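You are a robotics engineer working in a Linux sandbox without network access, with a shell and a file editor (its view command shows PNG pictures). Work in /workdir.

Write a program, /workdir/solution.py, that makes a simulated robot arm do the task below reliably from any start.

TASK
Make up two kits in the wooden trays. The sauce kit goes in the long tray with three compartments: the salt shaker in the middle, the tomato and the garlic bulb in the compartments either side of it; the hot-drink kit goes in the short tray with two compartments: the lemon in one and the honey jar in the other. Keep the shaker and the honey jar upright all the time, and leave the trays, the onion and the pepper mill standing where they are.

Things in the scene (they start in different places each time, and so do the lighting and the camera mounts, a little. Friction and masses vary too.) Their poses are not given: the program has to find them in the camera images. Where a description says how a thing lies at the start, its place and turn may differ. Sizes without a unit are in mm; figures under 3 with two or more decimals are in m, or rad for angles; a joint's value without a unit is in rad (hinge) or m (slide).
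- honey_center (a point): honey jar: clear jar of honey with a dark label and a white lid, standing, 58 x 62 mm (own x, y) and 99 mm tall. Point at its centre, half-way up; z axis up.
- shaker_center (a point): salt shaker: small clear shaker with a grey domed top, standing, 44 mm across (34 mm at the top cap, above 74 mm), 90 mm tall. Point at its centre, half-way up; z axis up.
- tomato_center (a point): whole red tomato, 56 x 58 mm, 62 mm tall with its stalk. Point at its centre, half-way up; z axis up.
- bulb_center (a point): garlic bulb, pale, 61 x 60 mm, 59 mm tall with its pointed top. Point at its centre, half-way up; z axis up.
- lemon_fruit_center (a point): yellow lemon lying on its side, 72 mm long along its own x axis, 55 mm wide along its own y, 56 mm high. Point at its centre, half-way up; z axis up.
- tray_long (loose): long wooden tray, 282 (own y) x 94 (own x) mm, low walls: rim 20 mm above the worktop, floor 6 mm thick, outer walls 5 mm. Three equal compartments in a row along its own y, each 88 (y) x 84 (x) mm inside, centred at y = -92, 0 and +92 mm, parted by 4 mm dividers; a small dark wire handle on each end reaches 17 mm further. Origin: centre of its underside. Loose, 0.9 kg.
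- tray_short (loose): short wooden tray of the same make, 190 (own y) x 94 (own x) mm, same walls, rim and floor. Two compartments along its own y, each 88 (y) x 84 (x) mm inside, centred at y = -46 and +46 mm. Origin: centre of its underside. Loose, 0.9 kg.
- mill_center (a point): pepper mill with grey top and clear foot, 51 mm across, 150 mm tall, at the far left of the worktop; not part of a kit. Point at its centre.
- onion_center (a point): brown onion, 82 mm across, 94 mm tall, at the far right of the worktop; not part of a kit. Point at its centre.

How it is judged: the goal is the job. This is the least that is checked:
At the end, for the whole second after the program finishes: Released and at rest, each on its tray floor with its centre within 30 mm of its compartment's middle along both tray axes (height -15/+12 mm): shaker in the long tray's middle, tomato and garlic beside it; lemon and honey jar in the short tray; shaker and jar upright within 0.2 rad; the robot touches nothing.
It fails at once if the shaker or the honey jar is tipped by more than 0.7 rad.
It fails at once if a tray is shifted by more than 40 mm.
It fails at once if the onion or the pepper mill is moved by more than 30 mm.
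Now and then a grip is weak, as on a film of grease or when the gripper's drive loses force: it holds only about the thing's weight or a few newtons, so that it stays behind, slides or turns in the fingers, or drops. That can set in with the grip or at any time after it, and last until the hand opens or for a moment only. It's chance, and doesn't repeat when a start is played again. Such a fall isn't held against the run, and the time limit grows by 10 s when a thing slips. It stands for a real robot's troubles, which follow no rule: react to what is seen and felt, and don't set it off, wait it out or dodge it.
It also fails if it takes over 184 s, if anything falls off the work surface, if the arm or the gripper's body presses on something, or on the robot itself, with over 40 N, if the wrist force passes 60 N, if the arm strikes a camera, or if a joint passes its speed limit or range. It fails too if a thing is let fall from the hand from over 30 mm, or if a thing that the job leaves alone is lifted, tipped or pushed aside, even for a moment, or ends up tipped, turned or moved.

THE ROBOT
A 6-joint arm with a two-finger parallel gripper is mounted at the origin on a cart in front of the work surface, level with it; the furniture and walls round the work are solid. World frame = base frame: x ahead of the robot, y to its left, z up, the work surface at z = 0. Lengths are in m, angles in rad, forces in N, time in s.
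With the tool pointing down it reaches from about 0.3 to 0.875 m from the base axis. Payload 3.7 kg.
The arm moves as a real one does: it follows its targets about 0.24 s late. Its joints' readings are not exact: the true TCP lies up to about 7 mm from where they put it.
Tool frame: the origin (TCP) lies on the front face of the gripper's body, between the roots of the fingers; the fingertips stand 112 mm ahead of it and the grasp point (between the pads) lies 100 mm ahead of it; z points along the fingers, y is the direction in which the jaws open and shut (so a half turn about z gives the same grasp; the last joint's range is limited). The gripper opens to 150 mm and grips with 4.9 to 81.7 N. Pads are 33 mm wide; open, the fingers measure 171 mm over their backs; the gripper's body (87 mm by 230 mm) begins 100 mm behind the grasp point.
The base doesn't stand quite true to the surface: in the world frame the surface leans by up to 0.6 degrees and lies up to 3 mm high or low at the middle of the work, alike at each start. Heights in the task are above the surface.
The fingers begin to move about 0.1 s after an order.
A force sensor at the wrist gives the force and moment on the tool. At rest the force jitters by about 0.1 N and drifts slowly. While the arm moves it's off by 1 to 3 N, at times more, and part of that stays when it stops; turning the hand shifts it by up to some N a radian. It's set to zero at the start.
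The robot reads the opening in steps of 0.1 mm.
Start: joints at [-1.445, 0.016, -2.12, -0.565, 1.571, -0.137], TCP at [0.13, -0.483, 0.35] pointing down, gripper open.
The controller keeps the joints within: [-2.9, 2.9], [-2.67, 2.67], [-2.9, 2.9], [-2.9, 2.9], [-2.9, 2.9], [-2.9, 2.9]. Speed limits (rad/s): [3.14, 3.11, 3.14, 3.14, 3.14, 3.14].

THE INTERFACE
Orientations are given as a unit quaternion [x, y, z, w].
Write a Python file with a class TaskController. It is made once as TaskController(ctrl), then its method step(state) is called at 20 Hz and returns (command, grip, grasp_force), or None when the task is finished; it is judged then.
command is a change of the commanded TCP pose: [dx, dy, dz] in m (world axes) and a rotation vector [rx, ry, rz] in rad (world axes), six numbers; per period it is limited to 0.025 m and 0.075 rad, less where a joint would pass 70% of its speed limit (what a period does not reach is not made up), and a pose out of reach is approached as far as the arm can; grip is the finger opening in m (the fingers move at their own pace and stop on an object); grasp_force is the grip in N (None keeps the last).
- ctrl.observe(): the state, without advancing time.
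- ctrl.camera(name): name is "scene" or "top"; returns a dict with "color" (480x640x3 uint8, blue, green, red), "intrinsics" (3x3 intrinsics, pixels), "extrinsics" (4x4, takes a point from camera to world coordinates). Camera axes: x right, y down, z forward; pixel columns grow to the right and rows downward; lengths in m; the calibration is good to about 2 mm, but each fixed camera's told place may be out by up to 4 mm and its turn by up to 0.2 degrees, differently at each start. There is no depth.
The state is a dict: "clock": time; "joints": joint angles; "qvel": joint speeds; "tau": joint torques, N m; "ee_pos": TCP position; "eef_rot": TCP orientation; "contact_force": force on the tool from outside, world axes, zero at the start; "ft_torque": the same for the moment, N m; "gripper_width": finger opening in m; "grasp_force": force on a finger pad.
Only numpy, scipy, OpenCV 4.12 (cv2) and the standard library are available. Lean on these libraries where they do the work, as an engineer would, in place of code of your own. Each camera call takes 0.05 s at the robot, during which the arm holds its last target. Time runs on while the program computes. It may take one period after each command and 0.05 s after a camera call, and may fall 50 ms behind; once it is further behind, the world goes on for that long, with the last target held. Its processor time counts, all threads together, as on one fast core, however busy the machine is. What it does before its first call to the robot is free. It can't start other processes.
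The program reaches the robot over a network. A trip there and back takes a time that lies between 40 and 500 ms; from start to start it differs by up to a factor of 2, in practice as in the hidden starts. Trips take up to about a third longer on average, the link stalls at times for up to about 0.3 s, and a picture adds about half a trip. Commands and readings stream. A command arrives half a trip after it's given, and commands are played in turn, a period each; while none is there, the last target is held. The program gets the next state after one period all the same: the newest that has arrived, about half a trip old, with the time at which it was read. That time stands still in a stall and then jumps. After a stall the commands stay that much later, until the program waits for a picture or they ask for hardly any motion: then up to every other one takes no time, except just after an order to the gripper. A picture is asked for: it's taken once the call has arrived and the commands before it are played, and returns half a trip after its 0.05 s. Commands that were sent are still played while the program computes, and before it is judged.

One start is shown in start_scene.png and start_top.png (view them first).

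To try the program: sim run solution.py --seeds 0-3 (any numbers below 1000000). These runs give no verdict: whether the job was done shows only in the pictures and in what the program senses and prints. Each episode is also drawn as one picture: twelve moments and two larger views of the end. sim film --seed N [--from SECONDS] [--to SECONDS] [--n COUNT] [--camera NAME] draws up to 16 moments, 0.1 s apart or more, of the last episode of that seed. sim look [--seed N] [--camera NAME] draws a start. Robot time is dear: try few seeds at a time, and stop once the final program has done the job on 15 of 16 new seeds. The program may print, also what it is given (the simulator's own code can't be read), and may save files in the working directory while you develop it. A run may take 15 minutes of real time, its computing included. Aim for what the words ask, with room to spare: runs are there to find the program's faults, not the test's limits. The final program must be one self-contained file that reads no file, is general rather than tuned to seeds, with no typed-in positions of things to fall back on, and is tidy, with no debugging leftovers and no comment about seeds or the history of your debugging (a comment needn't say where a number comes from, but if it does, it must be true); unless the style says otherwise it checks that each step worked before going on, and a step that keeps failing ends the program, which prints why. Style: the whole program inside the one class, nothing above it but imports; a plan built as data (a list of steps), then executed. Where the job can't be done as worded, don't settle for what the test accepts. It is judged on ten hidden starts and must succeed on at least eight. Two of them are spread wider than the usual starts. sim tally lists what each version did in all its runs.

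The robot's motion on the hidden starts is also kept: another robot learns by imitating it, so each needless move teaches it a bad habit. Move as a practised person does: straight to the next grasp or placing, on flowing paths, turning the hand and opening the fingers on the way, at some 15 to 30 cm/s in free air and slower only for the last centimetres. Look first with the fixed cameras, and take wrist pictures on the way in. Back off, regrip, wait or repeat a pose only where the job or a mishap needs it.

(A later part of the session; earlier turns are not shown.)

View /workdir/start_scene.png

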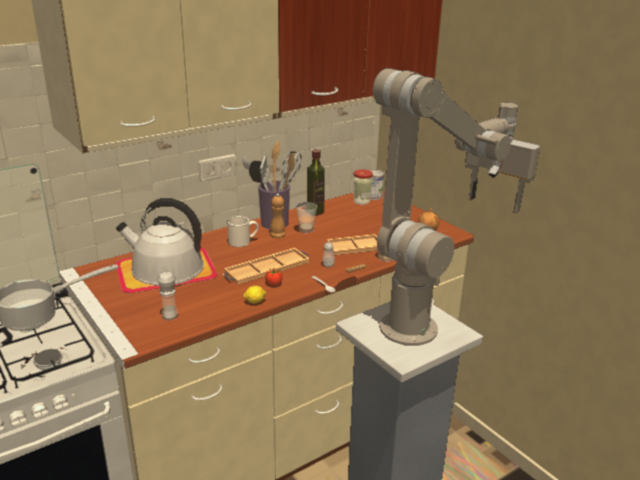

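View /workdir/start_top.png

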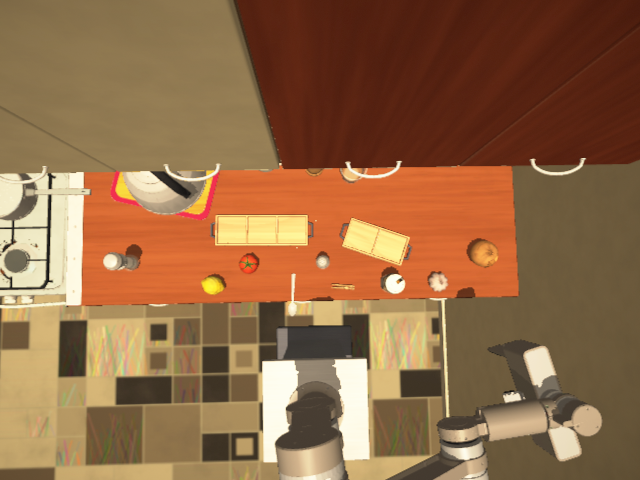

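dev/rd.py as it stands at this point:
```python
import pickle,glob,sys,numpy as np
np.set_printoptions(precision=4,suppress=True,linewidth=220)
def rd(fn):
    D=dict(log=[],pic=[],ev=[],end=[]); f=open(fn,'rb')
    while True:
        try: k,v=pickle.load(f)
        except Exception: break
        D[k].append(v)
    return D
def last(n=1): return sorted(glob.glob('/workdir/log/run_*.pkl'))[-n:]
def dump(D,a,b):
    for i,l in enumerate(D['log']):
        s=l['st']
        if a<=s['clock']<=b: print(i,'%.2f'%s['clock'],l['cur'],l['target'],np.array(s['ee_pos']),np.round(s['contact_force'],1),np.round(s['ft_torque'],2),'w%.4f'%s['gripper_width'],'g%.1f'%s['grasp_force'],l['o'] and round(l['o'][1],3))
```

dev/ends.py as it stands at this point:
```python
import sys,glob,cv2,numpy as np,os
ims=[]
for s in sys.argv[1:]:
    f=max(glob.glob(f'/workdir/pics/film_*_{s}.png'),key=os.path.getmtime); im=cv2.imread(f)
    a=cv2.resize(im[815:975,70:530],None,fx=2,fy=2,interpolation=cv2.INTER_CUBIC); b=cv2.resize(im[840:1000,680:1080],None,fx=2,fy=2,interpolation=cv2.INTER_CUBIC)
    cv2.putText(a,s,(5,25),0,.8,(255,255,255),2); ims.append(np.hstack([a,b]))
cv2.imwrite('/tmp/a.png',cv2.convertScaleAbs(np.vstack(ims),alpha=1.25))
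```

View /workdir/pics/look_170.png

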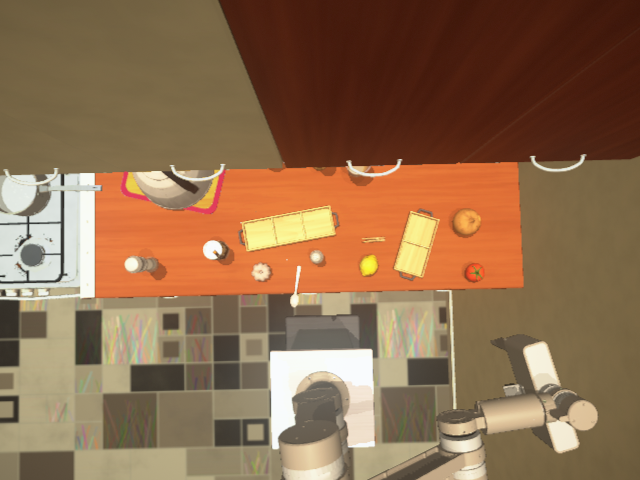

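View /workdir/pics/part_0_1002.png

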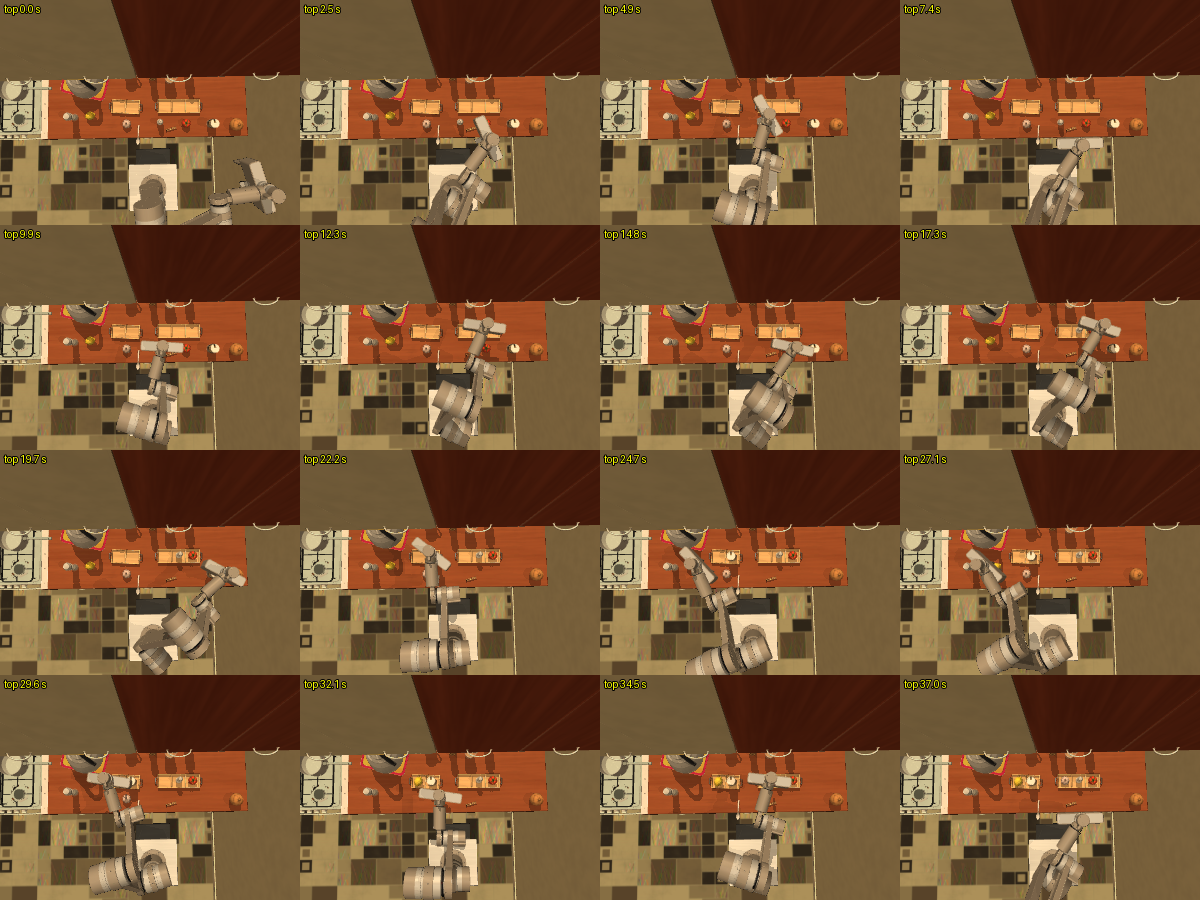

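```bash
cd /workdir; cat solution.py dev/logger.py > dev/logged.py; sim run dev/logged.py --seeds 1002; cd dev; python3 plot.py 1;  python3 -c "
from rd import *
D=rd(last()[0]); dump(D,3.2,5.5)"
```

```text
seed 1002: ran (31.12 s, 1.24 s of it while the program computed)
  peaks (forces smoothed over 0.04 s; joint_speed as a share of its limit): {'wrist_N': 16.1, 'joint_speed': 0.38}
  printed:
    /workdir/log/run_1799218959_2949.pkl
    Both kits are made up.
seed 1002 drawn, picture: /workdir/pics/film_18_1002.png
1 run
/workdir/log/run_1799218959_2949.pkl
  shaker  w 37.7>37.7 gmin 12.8 dz -0.6 dxy [ 0.11 -0.13] creep 0.45 peak 14 err [ 3.3 -2.5]
  tomato  w 54.1>54.1 gmin 13.0 dz -0.3 dxy [ 0.12 -0.05] creep 0.40 peak 13 err [ 1.8 -0.6]
  jar     w 56.4>56.3 gmin 13.0 dz 1.3 dxy [0.12 0.53] creep 0.50 peak 11 err [0.3 0.9]
  lemon   w 52.5>52.5 gmin 13.0 dz -1.4 dxy [ 0.06 -0.19] creep 0.50 peak 18 err [-0.3  2.9]
  garlic  w 56.6>56.6 gmin 13.0 dz -1.3 dxy [ 0.11 -0.26] creep 0.60 peak 16 err [2.3 0.4]
  bias [[2.0, -0.9], [2.6, -2.1], [3.7, -2.8], [-2.7, 0.6], [0.3, -0.1]]
39 3.20 ('reach', 'shaker') [ 0.426  -0.0695  0.2345 -1.1394] [ 0.3739 -0.1435  0.2568] [-0.5 -0.2  0.4] [ 0.02 -0.   -0.01] w0.0801 g0.0 0.08
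40 3.25 ('reach', 'shaker') [ 0.4309 -0.0627  0.2306 -1.1366] [ 0.3815 -0.1325  0.2536] [ 0.7 -0.9 -1. ] [0.   0.01 0.  ] w0.0801 g0.0 0.08
41 3.30 ('reach', 'shaker') [ 0.434  -0.0582  0.2253 -1.1348] [ 0.3892 -0.1216  0.2506] [-0.1  0.1 -0.6] [ 0.01 -0.01  0.  ] w0.0801 g0.0 0.08
42 3.35 ('reach', 'shaker') [ 0.4356 -0.0561  0.2183 -1.134 ] [ 0.397  -0.1108  0.2476] [-0.3  1.6 -0.3] [ 0.02 -0.01 -0.  ] w0.0801 g0.0 0.08
43 3.40 ('reach', 'shaker') [ 0.4361 -0.0554  0.2091 -1.1336] [ 0.4047 -0.1002  0.2446] [ 0.1  1.7 -0.2] [ 0.04 -0.03  0.01] w0.0801 g0.0 0.08
44 3.45 ('reach', 'shaker') [ 0.4361 -0.0554  0.197  -1.1336] [ 0.4118 -0.0902  0.2415] [-0.1  1.9  1.2] [ 0.05 -0.05  0.  ] w0.0801 g0.0 0.08
45 3.50 ('reach', 'shaker') [ 0.4355 -0.0561  0.184  -1.134 ] [ 0.4182 -0.0813  0.2381] [0.4 0.8 1.2] [ 0.08 -0.06 -0.  ] w0.0801 g0.0 0.08
46 3.55 ('reach', 'shaker') [ 0.435  -0.0569  0.1743 -1.1343] [ 0.4235 -0.0739  0.234 ] [0.3 1.  1. ] [ 0.08 -0.06  0.01] w0.0801 g0.0 0.08
47 3.60 ('reach', 'shaker') [ 0.4347 -0.0573  0.1685 -1.1344] [ 0.4277 -0.0681  0.229 ] [-0.7  0.7  0.3] [ 0.09 -0.03 -0.01] w0.0801 g0.0 0.08
48 3.65 ('reach', 'shaker') [ 0.4347 -0.0574  0.164  -1.1345] [ 0.4313 -0.064   0.2229] [0.2 0.4 1.3] [ 0.08 -0.05 -0.01] w0.0801 g0.0 0.08
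49 3.70 ('reach', 'shaker') [ 0.4347 -0.0574  0.1603 -1.1345] [ 0.4337 -0.0613  0.2149] [1.1 0.4 1.7] [ 0.06 -0.06  0.  ] w0.0801 g0.0 0.08
50 3.75 ('reach', 'shaker') [ 0.4347 -0.0574  0.1572 -1.1345] [ 0.435  -0.0596  0.2053] [ 0.1 -0.2  0.8] [ 0.05 -0.05  0.  ] w0.0801 g0.0 0.08
51 3.80 ('reach', 'shaker') [ 0.4347 -0.0574  0.1547 -1.1345] [ 0.4352 -0.0585  0.1952] [ 0.   0.4 -0.7] [ 0.04 -0.03 -0.  ] w0.0801 g0.0 0.08
52 3.85 ('reach', 'shaker') [ 0.4347 -0.0574  0.1527 -1.1345] [ 0.4349 -0.0578  0.1861] [ 0.7  0.7 -0.7] [ 0.02 -0.03  0.  ] w0.0801 g0.0 0.08
53 3.90 ('reach', 'shaker') [ 0.4347 -0.0574  0.1517 -1.1345] [ 0.4347 -0.0575  0.1785] [-0.2  0.7 -1.2] [ 0.02 -0.   -0.01] w0.0801 g0.0 0.08
54 3.95 ('reach', 'shaker') [ 0.4347 -0.0574  0.1516 -1.1345] [ 0.4346 -0.0572  0.1723] [-0.6  0.  -0.9] [ 0.01 -0.01 -0.  ] w0.0801 g0.0 0.08
55 4.00 ('reach', 'shaker') [ 0.4347 -0.0574  0.1533 -1.1345] [ 0.4346 -0.0571  0.1673] [-0.1 -0.2 -0.3] [ 0.02 -0.02  0.01] w0.0801 g0.0 0.08
56 4.05 ('reach', 'shaker') [ 0.4347 -0.0574  0.1533 -1.1345] [ 0.4346 -0.0571  0.1633] [ 0.1 -0.4 -0.2] [ 0.01 -0.02 -0.  ] w0.0801 g0.0 0.08
57 4.10 ('reach', 'shaker') [ 0.4347 -0.0574  0.1533 -1.1345] [ 0.4345 -0.057   0.16  ] [ 0.1 -0.3 -0.9] [ 0.   -0.01 -0.01] w0.0801 g0.0 0.08
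58 4.15 ('grip', 'shaker') [ 0.4347 -0.0574  0.1533 -1.1345] [ 0.4345 -0.057   0.1576] [ 0.3  0.4 -0.6] [ 0.01 -0.02 -0.01] w0.0801 g0.0 0.0
59 4.20 ('grip', 'shaker') [ 0.4347 -0.0574  0.1533 -1.1345] [ 0.4344 -0.057   0.156 ] [ 0.2  0.1 -0. ] [ 0.02 -0.01  0.01] w0.0801 g0.0 0.0
60 4.25 ('grip', 'shaker') [ 0.4347 -0.0574  0.1533 -1.1345] [ 0.4345 -0.057   0.1553] [ 0.2  0.1 -0.2] [ 0.01 -0.02 -0.  ] w0.0801 g0.0 0.0
61 4.30 ('grip', 'shaker') [ 0.4347 -0.0574  0.1533 -1.1345] [ 0.4347 -0.0571  0.155 ] [0.1 0.2 0.1] [ 0.   -0.01 -0.  ] w0.0801 g0.0 0.0
62 4.35 ('grip', 'shaker') [ 0.4347 -0.0574  0.1533 -1.1345] [ 0.4349 -0.0571  0.155 ] [ 0.1 -0.1  0. ] [ 0.   -0.01 -0.  ] w0.0771 g0.0 0.0
63 4.54 ('grip', 'shaker') [ 0.4347 -0.0574  0.1533 -1.1345] [ 0.4349 -0.0571  0.1544] [ 0.   0.3 -0.2] [ 0.   -0.01 -0.01] w0.0463 g0.0 0.0
64 4.59 ('carry', 'shaker') [ 0.4347 -0.0574  0.1581 -1.1344] [ 0.4349 -0.0571  0.1542] [0.2 0.2 0.2] [ 0.03 -0.04 -0.01] w0.0379 g15.2 0.0
65 4.64 ('carry', 'shaker') [ 0.4347 -0.0574  0.1632 -1.1344] [ 0.4349 -0.0571  0.1542] [-0.4  0.5  2.5] [0.02 0.14 0.01] w0.0377 g13.0 0.0
66 4.69 ('carry', 'shaker') [ 0.4347 -0.0575  0.1713 -1.1344] [ 0.4349 -0.0571  0.1542] [-0.9  0.4  3.7] [ 0.02  0.27 -0.  ] w0.0377 g13.1 0.0
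67 4.74 ('carry', 'shaker') [ 0.4348 -0.0576  0.1808 -1.1342] [ 0.4349 -0.0572  0.1542] [-0.6  0.7  4. ] [0.1  0.21 0.  ] w0.0377 g13.1 0.0
68 4.79 ('carry', 'shaker') [ 0.4353 -0.0581  0.1919 -1.1335] [ 0.4346 -0.0572  0.1542] [0.6 0.3 0.9] [ 0.01 -0.16 -0.  ] w0.0377 g12.9 0.0
69 4.84 ('carry', 'shaker') [ 0.4365 -0.0596  0.2029 -1.1315] [ 0.4337 -0.057   0.1547] [-0.1  0.6 -2. ] [ 0.02 -0.    0.01] w0.0377 g12.8 0.0
70 4.89 ('carry', 'shaker') [ 0.4389 -0.0625  0.21   -1.1275] [ 0.4332 -0.0569  0.157 ] [ 0.6  0.1 -2.7] [0.01 0.01 0.  ] w0.0377 g12.8 0.0
71 4.94 ('carry', 'shaker') [ 0.4426 -0.067   0.2129 -1.1214] [ 0.4332 -0.057   0.1614] [ 0.3  0.  -2.1] [ 0.02 -0.01  0.  ] w0.0377 g12.8 0.0
72 4.99 ('carry', 'shaker') [ 0.4477 -0.0731  0.214  -1.113 ] [ 0.4335 -0.0572  0.1676] [ 0.2  0.6 -1.8] [0.02 0.01 0.01] w0.0377 g12.8 0.0
73 5.04 ('carry', 'shaker') [ 0.4545 -0.0813  0.2143 -1.1018] [ 0.4341 -0.0576  0.1753] [ 0.5  0.1 -1.5] [ 0.04  0.01 -0.  ] w0.0377 g12.8 0.0
74 5.09 ('carry', 'shaker') [ 0.4626 -0.0911  0.2136 -1.0884] [ 0.4353 -0.0586  0.184 ] [-0.7  0.5 -0.6] [0.05 0.02 0.  ] w0.0377 g12.8 0.0
75 5.14 ('carry', 'shaker') [ 0.4715 -0.1019  0.2127 -1.0737] [ 0.4373 -0.0604  0.1924] [-1.3  0.5 -0.2] [ 0.07  0.03 -0.01] w0.0377 g12.8 0.0
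76 5.19 ('carry', 'shaker') [ 0.4812 -0.1136  0.2122 -1.0577] [ 0.4399 -0.0631  0.1995] [-0.6  0.8  0.4] [0.08 0.05 0.01] w0.0377 g12.8 0.0
77 5.24 ('carry', 'shaker') [ 0.4907 -0.125   0.212  -1.0421] [ 0.4433 -0.0669  0.2047] [-0.2  0.9  0.3] [ 0.09  0.05 -0.  ] w0.0377 g12.8 0.0
78 5.29 ('carry', 'shaker') [ 0.4993 -0.1355  0.212  -1.0278] [ 0.4476 -0.0721  0.2081] [-0.9  0.2  0.2] [0.09 0.05 0.  ] w0.0377 g12.8 0.0
79 5.34 ('carry', 'shaker') [ 0.508  -0.1459  0.212  -1.0136] [ 0.4531 -0.0787  0.2102] [-1.   1.9 -0.5] [0.09 0.04 0.  ] w0.0377 g12.8 0.0
80 5.39 ('carry', 'shaker') [ 0.5166 -0.1563  0.212  -0.9994] [ 0.4598 -0.0867  0.2117] [-0.6  2.  -1.1] [0.08 0.05 0.01] w0.0377 g12.8 0.0
81 5.44 ('carry', 'shaker') [ 0.5247 -0.1661  0.2118 -0.9861] [ 0.4674 -0.0957  0.2124] [-0.6  1.  -0.7] [0.06 0.02 0.  ] w0.0377 g12.8 0.0
82 5.49 ('carry', 'shaker') [ 0.5311 -0.1739  0.2111 -0.9754] [ 0.4756 -0.1054  0.2127] [-0.5  1.4 -1.1] [0.03 0.   0.01] w0.0377 g12.8 0.0
```

```bash
cd /workdir; sim run solution.py --seeds 1006-1010 | grep -v drawn; python3 dev/ends.py $(seq 1006 1010); cp /tmp/a.png /tmp/b.png; sim run solution.py --seeds 1011-1015 | grep -v drawn; python3 dev/ends.py $(seq 1011 1015)
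```

View /tmp/b.png

View /tmp/a.png

```text
seed 1006: ran (36.64 s, 0.86 s of it while the program computed)
  peaks (forces smoothed over 0.04 s; joint_speed as a share of its limit): {'wrist_N': 16.22, 'joint_speed': 0.32}
  printed:
    The lemon is slipping in the fingers.
    Step 'carry' failed: the lemon slipped out of the fingers.
    Both kits are made up.
seed 1007: ran (32.07 s, 0.86 s of it while the program computed)
  peaks (forces smoothed over 0.04 s; joint_speed as a share of its limit): {'wrist_N': 14.95, 'joint_speed': 0.26}
  printed:
    Both kits are made up.
seed 1008: ran (35.42 s, 0.87 s of it while the program computed)
  peaks (forces smoothed over 0.04 s; joint_speed as a share of its limit): {'wrist_N': 14.64, 'joint_speed': 0.36}
  printed:
    Both kits are made up.
seed 1009: ran (29.42 s, 0.61 s of it while the program computed)
  peaks (forces smoothed over 0.04 s; joint_speed as a share of its limit): {'wrist_N': 17.59, 'joint_speed': 0.33}
  printed:
    Both kits are made up.
seed 1010: ran (34.49 s, 0.71 s of it while the program computed)
  peaks (forces smoothed over 0.04 s; joint_speed as a share of its limit): {'wrist_N': 21.68, 'joint_speed': 0.4}
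  printed:
    Both kits are made up.
5 run
seed 1011: ran (32.7 s, 0.72 s of it while the program computed)
  peaks (forces smoothed over 0.04 s; joint_speed as a share of its limit): {'wrist_N': 13.82, 'joint_speed': 0.36}
  printed:
    Both kits are made up.
seed 1012: ran (32.2 s, 0.68 s of it while the program computed)
  peaks (forces smoothed over 0.04 s; joint_speed as a share of its limit): {'wrist_N': 17.44, 'joint_speed': 0.29}
  printed:
    The lemon is slipping in the fingers.
    Both kits are made up.
seed 1013: ran (33.59 s, 0.59 s of it while the program computed)
  peaks (forces smoothed over 0.04 s; joint_speed as a share of its limit): {'wrist_N': 19.32, 'joint_speed': 0.37}
  printed:
    Both kits are made up.
seed 1014: ran (32.52 s, 0.65 s of it while the program computed)
  peaks (forces smoothed over 0.04 s; joint_speed as a share of its limit): {'wrist_N': 16.71, 'joint_speed': 0.3}
  printed:
    The shaker is slipping in the fingers.
    Both kits are made up.
seed 1015: ran (36.7 s, 0.38 s of it while the program computed)
  peaks (forces smoothed over 0.04 s; joint_speed as a share of its limit): {'wrist_N': 21.53, 'joint_speed': 0.37}
  printed:
    The tomato is slipping in the fingers.
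    Both kits are made up.
5 run
```

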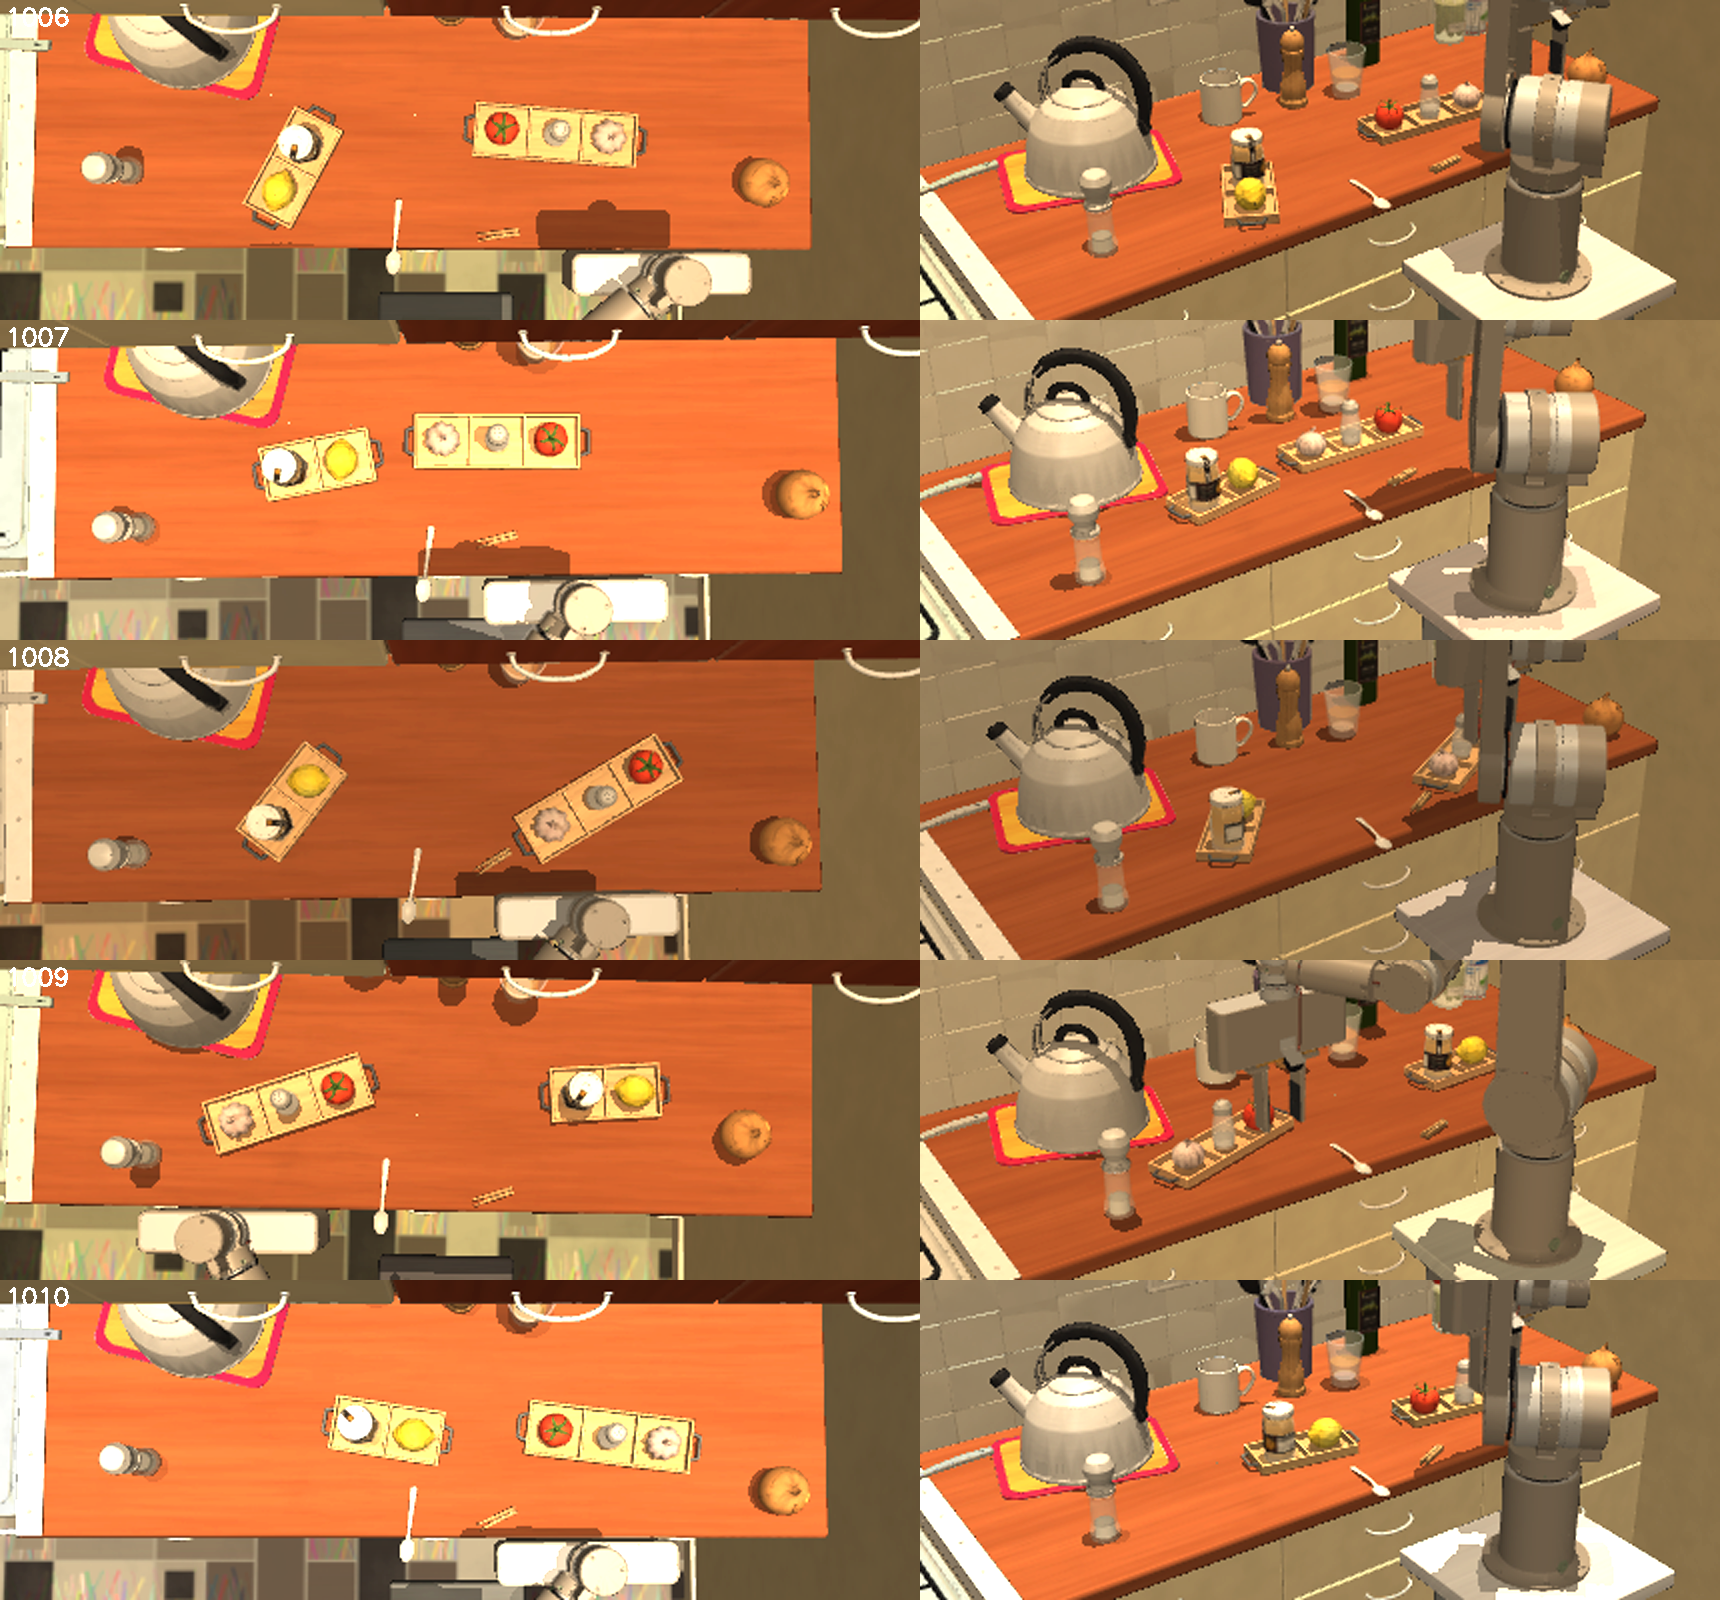

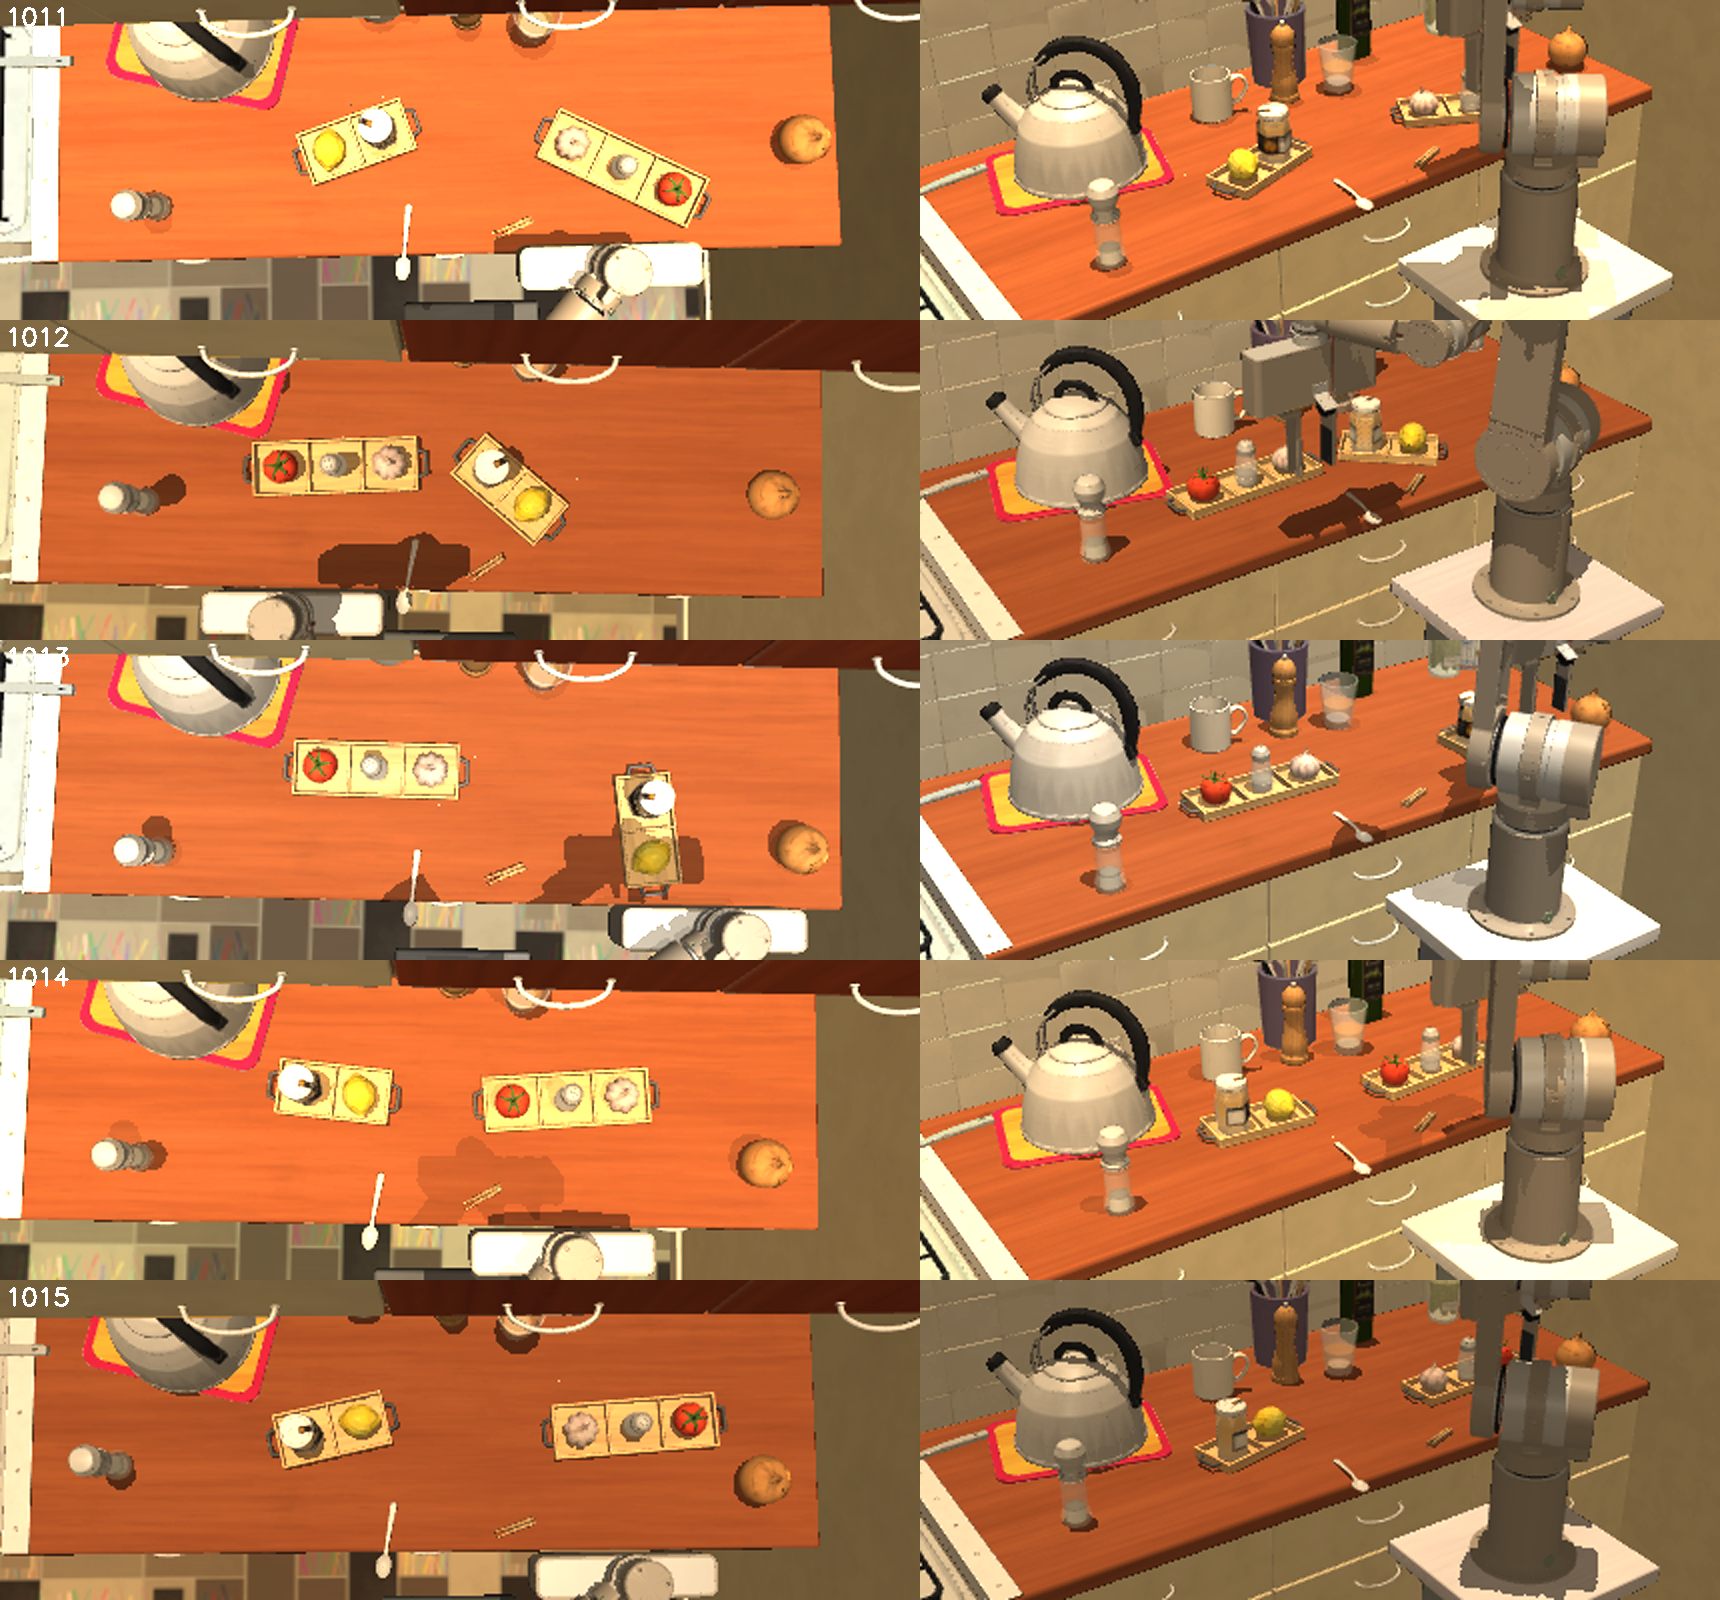

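```bash
cd /workdir && sim tally; echo ----; wc -l solution.py; python3 -m py_compile solution.py && echo compiled; grep -n -i -E "seed|debug|open\(|imwrite|imread|np\.load|np\.save" solution.py; echo ----; ls
```

```bash
cd /workdir && cat solution.py | head -420
```

```text
version 1, dev/probe.py: 1 runs, on seeds 0; peak wrist force 1 N, highest fall 0 mm, largest shift of a thing to be left alone 0 mm
version 2, dev/touch.py: 2 runs, on seeds 0-1; peak wrist force 63 N, highest fall 0 mm, largest shift of a thing to be left alone 0 mm
version 3, dev/touch.py: 1 runs, on seeds 0; peak wrist force 22 N, highest fall 0 mm, largest shift of a thing to be left alone 0 mm
version 4, dev/logged.py: 1 runs, on seeds 0; peak wrist force 34 N, highest fall 3 mm, largest shift of a thing to be left alone 0 mm
version 5, dev/logged.py: 4 runs, on seeds 1-4; peak wrist force 16 N, highest fall 0 mm, largest shift of a thing to be left alone 2 mm
version 6, dev/inject.py: 1 runs, on seeds 5; peak wrist force 14 N, highest fall 26 mm, largest shift of a thing to be left alone 2 mm
version 7, dev/inject.py: 1 runs, on seeds 6; peak wrist force 40 N, highest fall 881 mm, largest shift of a thing to be left alone 1 mm
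version 8, solution.py as it stands: 16 runs, on seeds 1000-1015; peak wrist force 24 N, highest fall 0 mm, largest shift of a thing to be left alone 2 mm
version 9, dev/logged.py: 1 runs, on seeds 1002; peak wrist force 16 N, highest fall 0 mm, largest shift of a thing to be left alone 1 mm
----
796 solution.py
compiled
----
__pycache__
dev
log
looks
pics
solution.py
start_scene.png
start_top.png
```

```text
import itertools
from collections import Counter, deque

import cv2
import numpy as np
from scipy import ndimage, optimize


class TaskController:
    """Makes up the sauce kit and the hot-drink kit.

    The top camera gives the pose of every thing and tray. From these a plan is
    built (a list of steps) and executed. Each step checks its own outcome; after
    a mishap the hand stands back, and what is left is seen and planned afresh.

    A thing's pose is (x, y, yaw). The hand always points down, and its pose is
    (x, y, z, yaw), yaw being the heading of the tool's x axis.
    """

    # half: half sizes along own x and y. profile: (height, scale of the outline)
    # of the slices that make up the silhouette seen on the colour map `colour`.
    # tips: height of the fingertips above the thing's underside when it is held.
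    SHAPES = {
        "tomato": dict(half=(0.0285, 0.0285), height=0.062, tips=0.020, colour="red",
                       profile=((0.014, 0.85), (0.027, 0.98), (0.040, 0.85))),
        "lemon": dict(half=(0.0345, 0.0275), height=0.056, tips=0.021, colour="yellow",
                      profile=((0.014, 0.85), (0.028, 0.98), (0.042, 0.85))),
        "garlic": dict(half=(0.030, 0.030), height=0.059, tips=0.019, colour="pale",
                       profile=((0.012, 0.85), (0.023, 0.96), (0.034, 0.85))),
        "shaker": dict(half=(0.022, 0.022), height=0.090, tips=0.040, colour="pale",
                       profile=((0.006, 0.90), (0.030, 0.94), (0.080, 0.68))),
        "jar": dict(half=(0.030, 0.030), height=0.099, tips=0.052, colour="white",
                    profile=((0.094, 0.94),)),
        "mill": dict(half=(0.0255, 0.0255), height=0.150, colour="pale",
                     profile=((0.006, 0.85), (0.125, 0.98), (0.145, 0.8))),
        "onion": dict(half=(0.041, 0.041), height=0.094, colour="brown",
                      profile=((0.020, 0.85), (0.040, 1.0), (0.060, 0.85))),
        "long tray": dict(half=(0.047, 0.141), height=0.020, box=True, colour="wood",
                          profile=((0.0, 1.0), (0.020, 1.0))),
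        "short tray": dict(half=(0.047, 0.095), height=0.020, box=True, colour="wood",
                           profile=((0.0, 1.0), (0.020, 1.0))),
        "hand": dict(half=(0.027, 0.115), box=True, colour="pale",
                     profile=((0.010, 1.0), (0.113, 1.0))),
    }
    # Each thing's tray, and the compartments it may go in (along the tray's y).
    KITS = {
        "shaker": ("long tray", (0.0,)),
        "tomato": ("long tray", (-0.092, 0.092)),
        "garlic": ("long tray", (-0.092, 0.092)),
        "lemon": ("short tray", (-0.046, 0.046)),
        "jar": ("short tray", (-0.046, 0.046)),
    }
    UPRIGHT = ("shaker", "jar")
    TRAYS = ("long tray", "short tray")
    TRAY_FLOOR, TRAY_RIM, TRAY_HANDLE = 0.006, 0.020, 0.017
    IN_PLACE = 0.020            # greatest offset from a compartment's middle
    SURFACE_HEIGHT, SURFACE_LEAN = 0.0015, 0.004    # worktop's z at y = 0 and slope along y, found by touch

    # The picture is redrawn on the plane z = 0, rows along x and columns along y.
    CELL, MAP_ORIGIN, MAP_SIZE = 0.002, np.array([0.22, -0.80]), (280, 820)
    MIN_MATCH, MIN_UPRIGHT_MATCH = 0.38, 0.55      # a toppled thing still half matches

    FINGER_LENGTH, FINGER_THICK, PAD_HALF = 0.112, 0.0105, 0.0165
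    BODY_CENTRE, BODY_HALF = np.array([-0.0165, 0.0]), np.array([0.0435, 0.115])
    WRIST_RANGE = 2.6           # of the last joint, with a margin
    ARM_OFFSET = 0.068          # sideways from the base axis to the arm's plane
    MIN_RADIUS = 0.35
    # The wrist clears the wall cupboards with the TCP below this height or short of this x.
    HEADROOM, CUPBOARD_REACH = 0.255, 0.55
    YAWS = np.radians(np.arange(-180, 180, 5))

    PERIOD = 0.05
    SPEED, ACCELERATION, TOUCH_SPEED = 0.28, 0.7, 0.012
    YAW_LEVER = 0.21            # metres of path that a radian of turn counts for
    LEAD = 0.10                 # seconds by which commands anticipate the arm's lag
    GRIP_FORCE, TOUCH_FORCE, KNOCK_FORCE = 13.0, 2.5, 7.0
    MAX_TRIES = 4
    NO_ROOM = 3.5               # cost of a stop at which the hand would surely strike something

    def __init__(self, ctrl):
        cv2.setNumThreads(1)
        self.ctrl = ctrl
        self.outlines = {name: self.outline(name) for name in self.SHAPES}
        self.poses = {}         # where things and trays are, as the camera tells it
        self.sightings = []     # (place of the hand, camera's minus joints' idea of it)
        self.forces = deque(maxlen=14)
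        self.opening = 0.15
        self.held = None        # what is known of the thing in the hand
        self.state = self.target = None
        self.eye = self.maps = self.worktop = self.front = self.flat_clutter = self.walls = None
        self.program = self.run()

    def step(self, state):
        self.state = state
        self.forces.append(np.array(state["contact_force"]))
        return next(self.program, None)

    # ------------------------------------------------------------------ executive

    def run(self):
        self.target = self.hand_pose()
        tries = Counter()
        while True:
            problem = yield from self.survey()
            plan = [{"do": "finish", "why": f"Stopped: {problem}."}] if problem else self.make_plan()
            for step in plan:
                if step["do"] == "finish":
                    print(step["why"])
                    return
                if step["do"] == "reach":
                    tries[step["thing"]] += 1
                    if tries[step["thing"]] > self.MAX_TRIES:
                        print(f"Stopped: the {step['thing']} is not in its place after {self.MAX_TRIES} tries.")
                        return
                problem = yield from getattr(self, step["do"])(step)
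                if problem:
                    print(f"Step '{step['do']}' failed: {problem}.")
                    if self.held:
                        print(f"Stopped, with the {self.held['thing']} still in the hand.")
                        return
                    yield from self.stand_back({"blind": True})
                    break

    # ----------------------------------------------------------------- perception

    def survey(self):
        """Finds everything; after the first time, waits until nothing is rolling."""
        recheck = bool(self.poses)
        before = {name: self.poses[name] for name in self.KITS if recheck}
        for _ in range(15):
            self.take_view()
            missing = self.find_all()
            if not missing:
                moved = [n for n in before if np.linalg.norm(self.poses[n][:2] - before[n][:2]) > 0.002
                         and self.compartment(n) is None]
                if not moved:
                    self.find_clutter()
                    return None
                before = {name: self.poses[name] for name in self.KITS}
            yield from self.hold(4)
        if missing:
            return f"the {missing} cannot be made out; it may be hidden, toppled or gone"
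        return f"the {moved[0]} does not come to rest"

    def take_view(self):
        """Turns a top picture into colour maps. Channel ratios, taken relative to
        the worktop's, depend little on shadows or on the colour of the light."""
        shot = self.ctrl.camera("top")
        self.eye = np.array(shot["extrinsics"])[:3, 3]
        plane = np.array([[0, self.CELL, self.MAP_ORIGIN[0]], [self.CELL, 0, self.MAP_ORIGIN[1]],
                          [0, 0, 0], [0, 0, 1]])
        warp = shot["intrinsics"] @ np.linalg.inv(shot["extrinsics"])[:3] @ plane
        image = cv2.warpPerspective(shot["color"], warp, self.MAP_SIZE[::-1],
                                    flags=cv2.INTER_LINEAR | cv2.WARP_INVERSE_MAP)
        blue, green, red = cv2.split(image.astype(np.float32) + 1)
        gr, bg = green / red, blue / green
        orange = ((gr > 0.35) & (gr < 0.7) & (red > 0.6 * np.median(red[::4, ::4])))[::4, ::4]
        unclipped = orange & (red[::4, ::4] < 250)
        if unclipped.sum() > 0.15 * orange.sum():
            orange = unclipped
        gr, bg, blue = (m / np.median(m[::4, ::4][orange]) for m in (gr, bg, blue))

        def ramp(value, none, full):
            return np.clip((value - none) / (full - none), 0, 1)

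        # A clipped channel inflates the ratio that it divides.
        gr -= ramp(red, 248, 256) * np.clip(gr - 1, 0, 0.18)
        bg -= ramp(green, 248, 256) * np.clip(bg - 1.2, 0, 0.12)
        pale = ramp(bg, 1.28, 1.50) * ramp(gr, 1.1, 1.3)
        self.maps = {
            "pale": pale,
            "white": pale * ramp(blue, 1.7, 2.6),
            "red": ramp(gr, 0.92, 0.76) * ramp(bg, 1.5, 1.3),
            "yellow": ramp(bg, 0.88, 0.68) * ramp(gr, 1.1, 1.3),
            "wood": ramp(gr, 1.15, 1.38) * ramp(bg, 1.55, 1.38) * ramp(bg, 0.85, 1.0),
            "brown": ramp(gr, 1.05, 1.16) * ramp(bg, 1.2, 1.08) * ramp(bg, 0.7, 0.85),
            "worktop": ramp(gr, 0.75, 0.96) * ramp(gr, 1.25, 1.15),
        }

    def find_worktop(self):
        """Outlines the visible part of the worktop; returns whether there is one."""
        bare = np.uint8(cv2.medianBlur(self.maps["worktop"], 5) > 0.98)
        bare = cv2.morphologyEx(bare, cv2.MORPH_OPEN, np.ones((7, 7)))
        pieces = [c for c in cv2.findContours(bare, cv2.RETR_EXTERNAL, cv2.CHAIN_APPROX_SIMPLE)[0]
                  if cv2.contourArea(c) * self.CELL ** 2 > 0.03]
        if not pieces:
            return False
        self.worktop = cv2.fillConvexPoly(np.zeros_like(bare), cv2.convexHull(np.vstack(pieces)), 1) > 0
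        far_ends = [np.flatnonzero(column)[-1] for column in bare.T[::8] if column.any()]
        self.worktop[int(np.percentile(far_ends, 40)):] = False     # the red cupboard can pass for worktop
        self.front = np.flatnonzero(self.worktop.any(1))[0] * self.CELL + self.MAP_ORIGIN[0]
        return True

    def find_all(self):
        """Updates self.poses; returns the name of something not found, if any."""
        if not self.find_worktop():
            return "worktop"
        found = {}
        for name in self.TRAYS:
            if name in self.poses:
                found[name] = self.refine(name, self.poses[name])
                continue
            taken = [pose for pose, _ in found.values()]
            options = [(pose, score) for pose, score in self.candidates(name, 3)
                       if all(self.box_distance(pose[:2], p, self.SHAPES["long tray"]["half"]) > 0 for p in taken)]
            if not options:
                return name
            found[name] = max(options, key=lambda option: option[1])
        for group in (("tomato",), ("lemon",), ("onion",), ("jar", "garlic", "shaker", "mill")):
            options = []
            for name in group:
                options.append(self.candidates(name, 2 + len(group)))
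                if not options[-1]:
                    return name
            apart = [choice for choice in itertools.product(*options)
                     if all(np.hypot(*(a[0] - b[0])[:2]) > 0.048 for a, b in itertools.combinations(choice, 2))]
            if not apart:
                return " or the ".join(group)
            found.update(zip(group, max(apart, key=lambda choice: sum(score for _, score in choice))))
        for name, (_, score) in found.items():
            if score < (self.MIN_UPRIGHT_MATCH if name in self.UPRIGHT else self.MIN_MATCH):
                return name
        self.poses = {name: pose for name, (pose, _) in found.items()}
        return None

    def candidates(self, name, count):
        """The best few (pose, score) of a shape, from patches of its colour."""
        shape = self.SHAPES[name]
        half, stride = shape["half"], 2
        patches = cv2.morphologyEx(np.uint8(self.maps[shape["colour"]][::stride, ::stride] > 0.4),
                                   cv2.MORPH_CLOSE, np.ones((3, 3) if shape.get("box") else (9, 9)))
        depth = cv2.distanceTransform(patches & self.worktop[::stride, ::stride], cv2.DIST_L2, 3) * stride * self.CELL
        fitting = depth > (0.85 if shape.get("box") else 0.55) * min(half)
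        spots = np.argwhere(fitting) * stride * self.CELL + self.MAP_ORIGIN
        if not len(spots):
            return []
        spots = self.lift(spots[::3 if shape.get("box") else 1], np.mean(shape["profile"], 0)[0])
        yaws = [0.0] if half[0] == half[1] else np.arange(0, np.pi, 0.012 / max(half))
        poses = np.c_[np.repeat(spots, len(yaws), 0), np.tile(yaws, len(spots))]
        scores = self.match(name, poses, depths=(0.006,))
        found, floor = [], 0.5 * scores.max()
        while len(poses) and len(found) < count and scores.max() >= floor:
            best = poses[scores.argmax()]
            pose, score = self.refine(name, best)
            found.append((pose, score - self.tab_mismatch(name, pose)))
            far = np.linalg.norm(poses[:, :2] - best[:2], axis=1) > 0.04
            poses, scores = poses[far], scores[far]
        return found

    def tab_mismatch(self, name, pose):
        """Of the pale round things, only the jar's lid has an orange tab on it."""
        if name not in ("jar", "garlic"):
            return 0.0
        edge = self.silhouette(name, pose[None])[0][0]
        inner = edge.mean(0) + np.linspace(0, 0.65, 7)[:, None, None] * (edge - edge.mean(0))
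        has_tab = self.sample("pale", inner).min() < 0.2
        return 0.3 * (not has_tab) if name == "jar" else 0.1 * has_tab

    def refine(self, name, pose, base=0.0):
        """Climbs to the nearest best match of the shape's silhouette."""
        half = self.SHAPES[name]["half"]
        axes = np.diag([0.003, 0.003, 0.004 / max(half)])[:2 if half[0] == half[1] else 3]
        fit = optimize.minimize(
            lambda d: -self.match(name, (pose + d @ axes)[None], base)[0], np.zeros(len(axes)), method="Nelder-Mead",
            options=dict(xatol=0.1, fatol=0.01, initial_simplex=np.eye(len(axes) + 1, len(axes), -1)))
        return pose + fit.x @ axes, -fit.fun

    def match(self, name, poses, base=0.0, depths=(0.0015, 0.003, 0.005)):
        """For each pose: the shape's colour just inside its silhouette less that just outside."""
        edge, normals = self.silhouette(name, poses, base)
        step = np.array(depths)[:, None, None, None] * normals
        inside, outside = self.sample(self.SHAPES[name]["colour"], np.array([edge - step, edge + step]))
        return (inside - outside).mean((0, 2))

    def silhouette(self, name, poses, base=0.0):
        """Edge points and normals of the shape as the camera casts it on the plane z = 0."""
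        points, normals = (self.turn(a, poses[:, 2:]) for a in self.outlines[name])
        z, scale = np.array(self.SHAPES[name]["profile"]).T[:, :, None, None, None]
        slices = self.eye[:2] + (poses[:, None, :2] + scale * points - self.eye[:2]) / (1 - (z + base) / self.eye[2])
        outermost = (slices * normals).sum(-1, keepdims=True).argmax(0)
        return np.take_along_axis(slices, outermost[None], 0)[0], normals

    def lift(self, points, z):
        """Where the camera's rays to these points of the plane z = 0 pass height z."""
        return self.eye[:2] + (points - self.eye[:2]) * (1 - z / self.eye[2])

    def sample(self, colour, points):
        cells = np.moveaxis((points - self.MAP_ORIGIN) / self.CELL, -1, 0)
        return ndimage.map_coordinates(self.maps[colour], cells, order=1, mode="nearest")

    def find_clutter(self):
        """Whatever else shows on the worktop is an obstacle. Bulky things and the part
        hidden by the cupboards are walls to the hand; the rest counts as lying flat."""
        known = np.zeros(self.MAP_SIZE, np.uint8)
        for name, pose in self.poses.items():
            edge = np.vstack([self.silhouette(name, pose[None])[0][0], self.footprint(name, pose)])
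            cells = np.int32((edge - self.MAP_ORIGIN) / self.CELL)[:, ::-1]
            cv2.fillConvexPoly(known, cv2.convexHull(np.ascontiguousarray(cells)), 1)
        other = (self.maps["worktop"] < 0.5) & (cv2.dilate(known, np.ones((9, 9))) == 0)
        other &= cv2.erode(np.uint8(self.worktop), np.ones((7, 7))) > 0
        hidden = np.maximum.accumulate(self.worktop, axis=0) & ~self.worktop

        def border(mask, least_size):
            kernel = cv2.getStructuringElement(cv2.MORPH_ELLIPSE, (least_size, least_size))
            mask = cv2.morphologyEx(np.uint8(mask), cv2.MORPH_OPEN, kernel)
            contours = cv2.findContours(mask, cv2.RETR_LIST, cv2.CHAIN_APPROX_NONE)[0]
            return np.vstack([c[::4, 0, ::-1] for c in contours] + [np.zeros((1, 2))]) * self.CELL + self.MAP_ORIGIN

        self.flat_clutter = border(other, 2)
        self.walls = np.vstack([self.lift(border(other & (self.maps["pale"] > 0.5), 15), 0.04),
                                self.lift(border(hidden, 9), 0.15)])

    def sight_hand(self):
        """Measures how far the camera and the joints disagree on the hand's place."""
        self.take_view()
        self.state = self.ctrl.observe()
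        x, y, z, yaw = self.hand_pose()
        shifts = np.mgrid[-4:5, -4:5, 0:1].reshape(3, -1).T * 0.004
        poses = np.array([x, y, yaw]) + shifts
        pose, score = self.refine("hand", poses[self.match("hand", poses, z).argmax()], z)
        if score > 0.3 and abs(pose[2] - yaw) < 0.05 and np.hypot(*(pose[:2] - (x, y))) < 0.018:
            self.sightings.append((np.array([x, y]), pose[:2] - (x, y)))

    def bias(self, place):
        """Camera's minus joints' coordinates at a place, from the sightings near it."""
        if not self.sightings:
            return np.zeros(2)
        places, offsets = np.moveaxis(np.array(self.sightings), 1, 0)
        return np.average(offsets, 0, 1 / (0.1 ** 2 + ((places - place[:2]) ** 2).sum(1)))

    # ------------------------------------------------------------------- geometry

    def outline(self, name):
        """Points round a shape in its own frame, and their outward normals."""
        half = np.array(self.SHAPES[name]["half"])
        if not self.SHAPES[name].get("box"):
            normals = self.turn(np.array([1.0, 0.0]), np.arange(32) * np.pi / 16)
            return half ** 2 * normals / np.linalg.norm(half * normals, axis=1, keepdims=True), normals
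        points, normals = [], []
        for axis, sign in itertools.product((0, 1), (-1, 1)):
            normal, along = sign * np.eye(2)[axis], np.eye(2)[1 - axis]
            for t in np.linspace(-0.92, 0.92, int(half[1 - axis] / 0.006) + 3):
                points.append(half * (normal + t * along))
                normals.append(normal)
        return np.array(points), np.array(normals)

    def footprint(self, name, pose):
        points, normals = self.outlines[name]
        if name in self.TRAYS:
            at_handle = (normals[:, 1] != 0) & (np.abs(points[:, 0]) < 0.03)
            corners = np.array(self.SHAPES[name]["half"]) * list(itertools.product((-1, 1), repeat=2))
            points = np.vstack([points + self.TRAY_HANDLE * normals * at_handle[:, None], corners])
        return pose[:2] + self.turn(points, pose[2])

    @staticmethod
    def turn(points, yaw):
        c, s = np.cos(yaw), np.sin(yaw)
        x, y = points[..., 0], points[..., 1]
        return np.stack([c * x - s * y, s * x + c * y], -1)

    def box_distance(self, points, pose, half, centre=0.0):
        """Signed distance from points to a box carried by a pose (x, y, ..., yaw)."""
        beyond = np.abs(self.turn(points - pose[..., :2], -pose[..., -1]) - centre) - half
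        return np.linalg.norm(np.maximum(beyond, 0), axis=-1) + np.minimum(beyond.max(-1), 0)

    def clearances(self, points, poses, half):
        """For each hand pose: how near the points come to a box round the fingers, and to the body."""
        gap = np.linalg.norm(points - poses[:, :2].mean(0), axis=1)
        points = points[gap <= max(gap.min(), 0.17 + np.hypot(*np.ptp(poses[:, :2], axis=0)) / 2)]
        return (self.box_distance(points, poses[:, None], half).min(1),
                self.box_distance(points, poses[:, None], self.BODY_HALF, self.BODY_CENTRE).min(1))

    def obstacle(self, name, pose):
        return self.footprint(name, pose), self.SHAPES[name]["height"] + self.base_height(name, pose)

    def base_height(self, name, pose):
        in_tray = name in self.KITS and any(
            self.box_distance(pose[:2], self.poses[tray], self.SHAPES[tray]["half"]) < 0 for tray in self.TRAYS)
        return self.TRAY_FLOOR * in_tray

    def middle(self, name, offset):
        """Pose of a compartment of the tray that a thing belongs in."""
        tray = self.poses[self.KITS[name][0]]
        return tray + np.r_[self.turn(np.array([0.0, offset]), tray[2]), 0]

    def compartment(self, name):
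        """The compartment that a thing is properly in, or None."""
        for offset in self.KITS[name][1]:
            if self.box_distance(self.poses[name][:2], self.middle(name, offset), self.IN_PLACE) < 0:
                return offset
        return None

    def width(self, name, across):
        """Size of a thing between jaws whose hand is turned by `across` from the thing's x axis."""
        a, b = self.SHAPES[name]["half"]
        return 2 * np.hypot(a * np.sin(across), b * np.cos(across))

    # ------------------------------------------------------------------- planning

    def make_plan(self):
        """The steps that put away everything not yet in its compartment."""
        placed = {name: self.compartment(name) for name in self.KITS}
        todo = [name for name in self.KITS if placed[name] is None]
        if not todo:
            return [{"do": "finish", "why": "Both kits are made up."}]
        stops = self.choose_stops(todo, placed)
        for stop in stops:
            if stop["least"] > self.NO_ROOM:
                return [{"do": "finish", "why": f"Stopped: there is no room to move the {stop['thing']}."}]
        yaws = self.choose_yaws(stops)
        plan = []
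        for pick, place, pick_yaw, place_yaw in zip(stops[::2], stops[1::2], yaws[::2], yaws[1::2]):
            name, index = pick["thing"], np.abs(np.angle(np.exp(1j * (self.YAWS - pick_yaw)))).argmin()
            tips, room = self.SHAPES[name]["tips"], pick["room"][index]
            base = self.base_height(name, pick["pose"])
            sighted = bool(plan or self.sightings)
            if pick["rim room"][index] < (0.014 if sighted else 0.024):
                tips = max(tips, self.TRAY_RIM + 0.005 - base)
            else:
                room = min(room, pick["rim room"][index])
```

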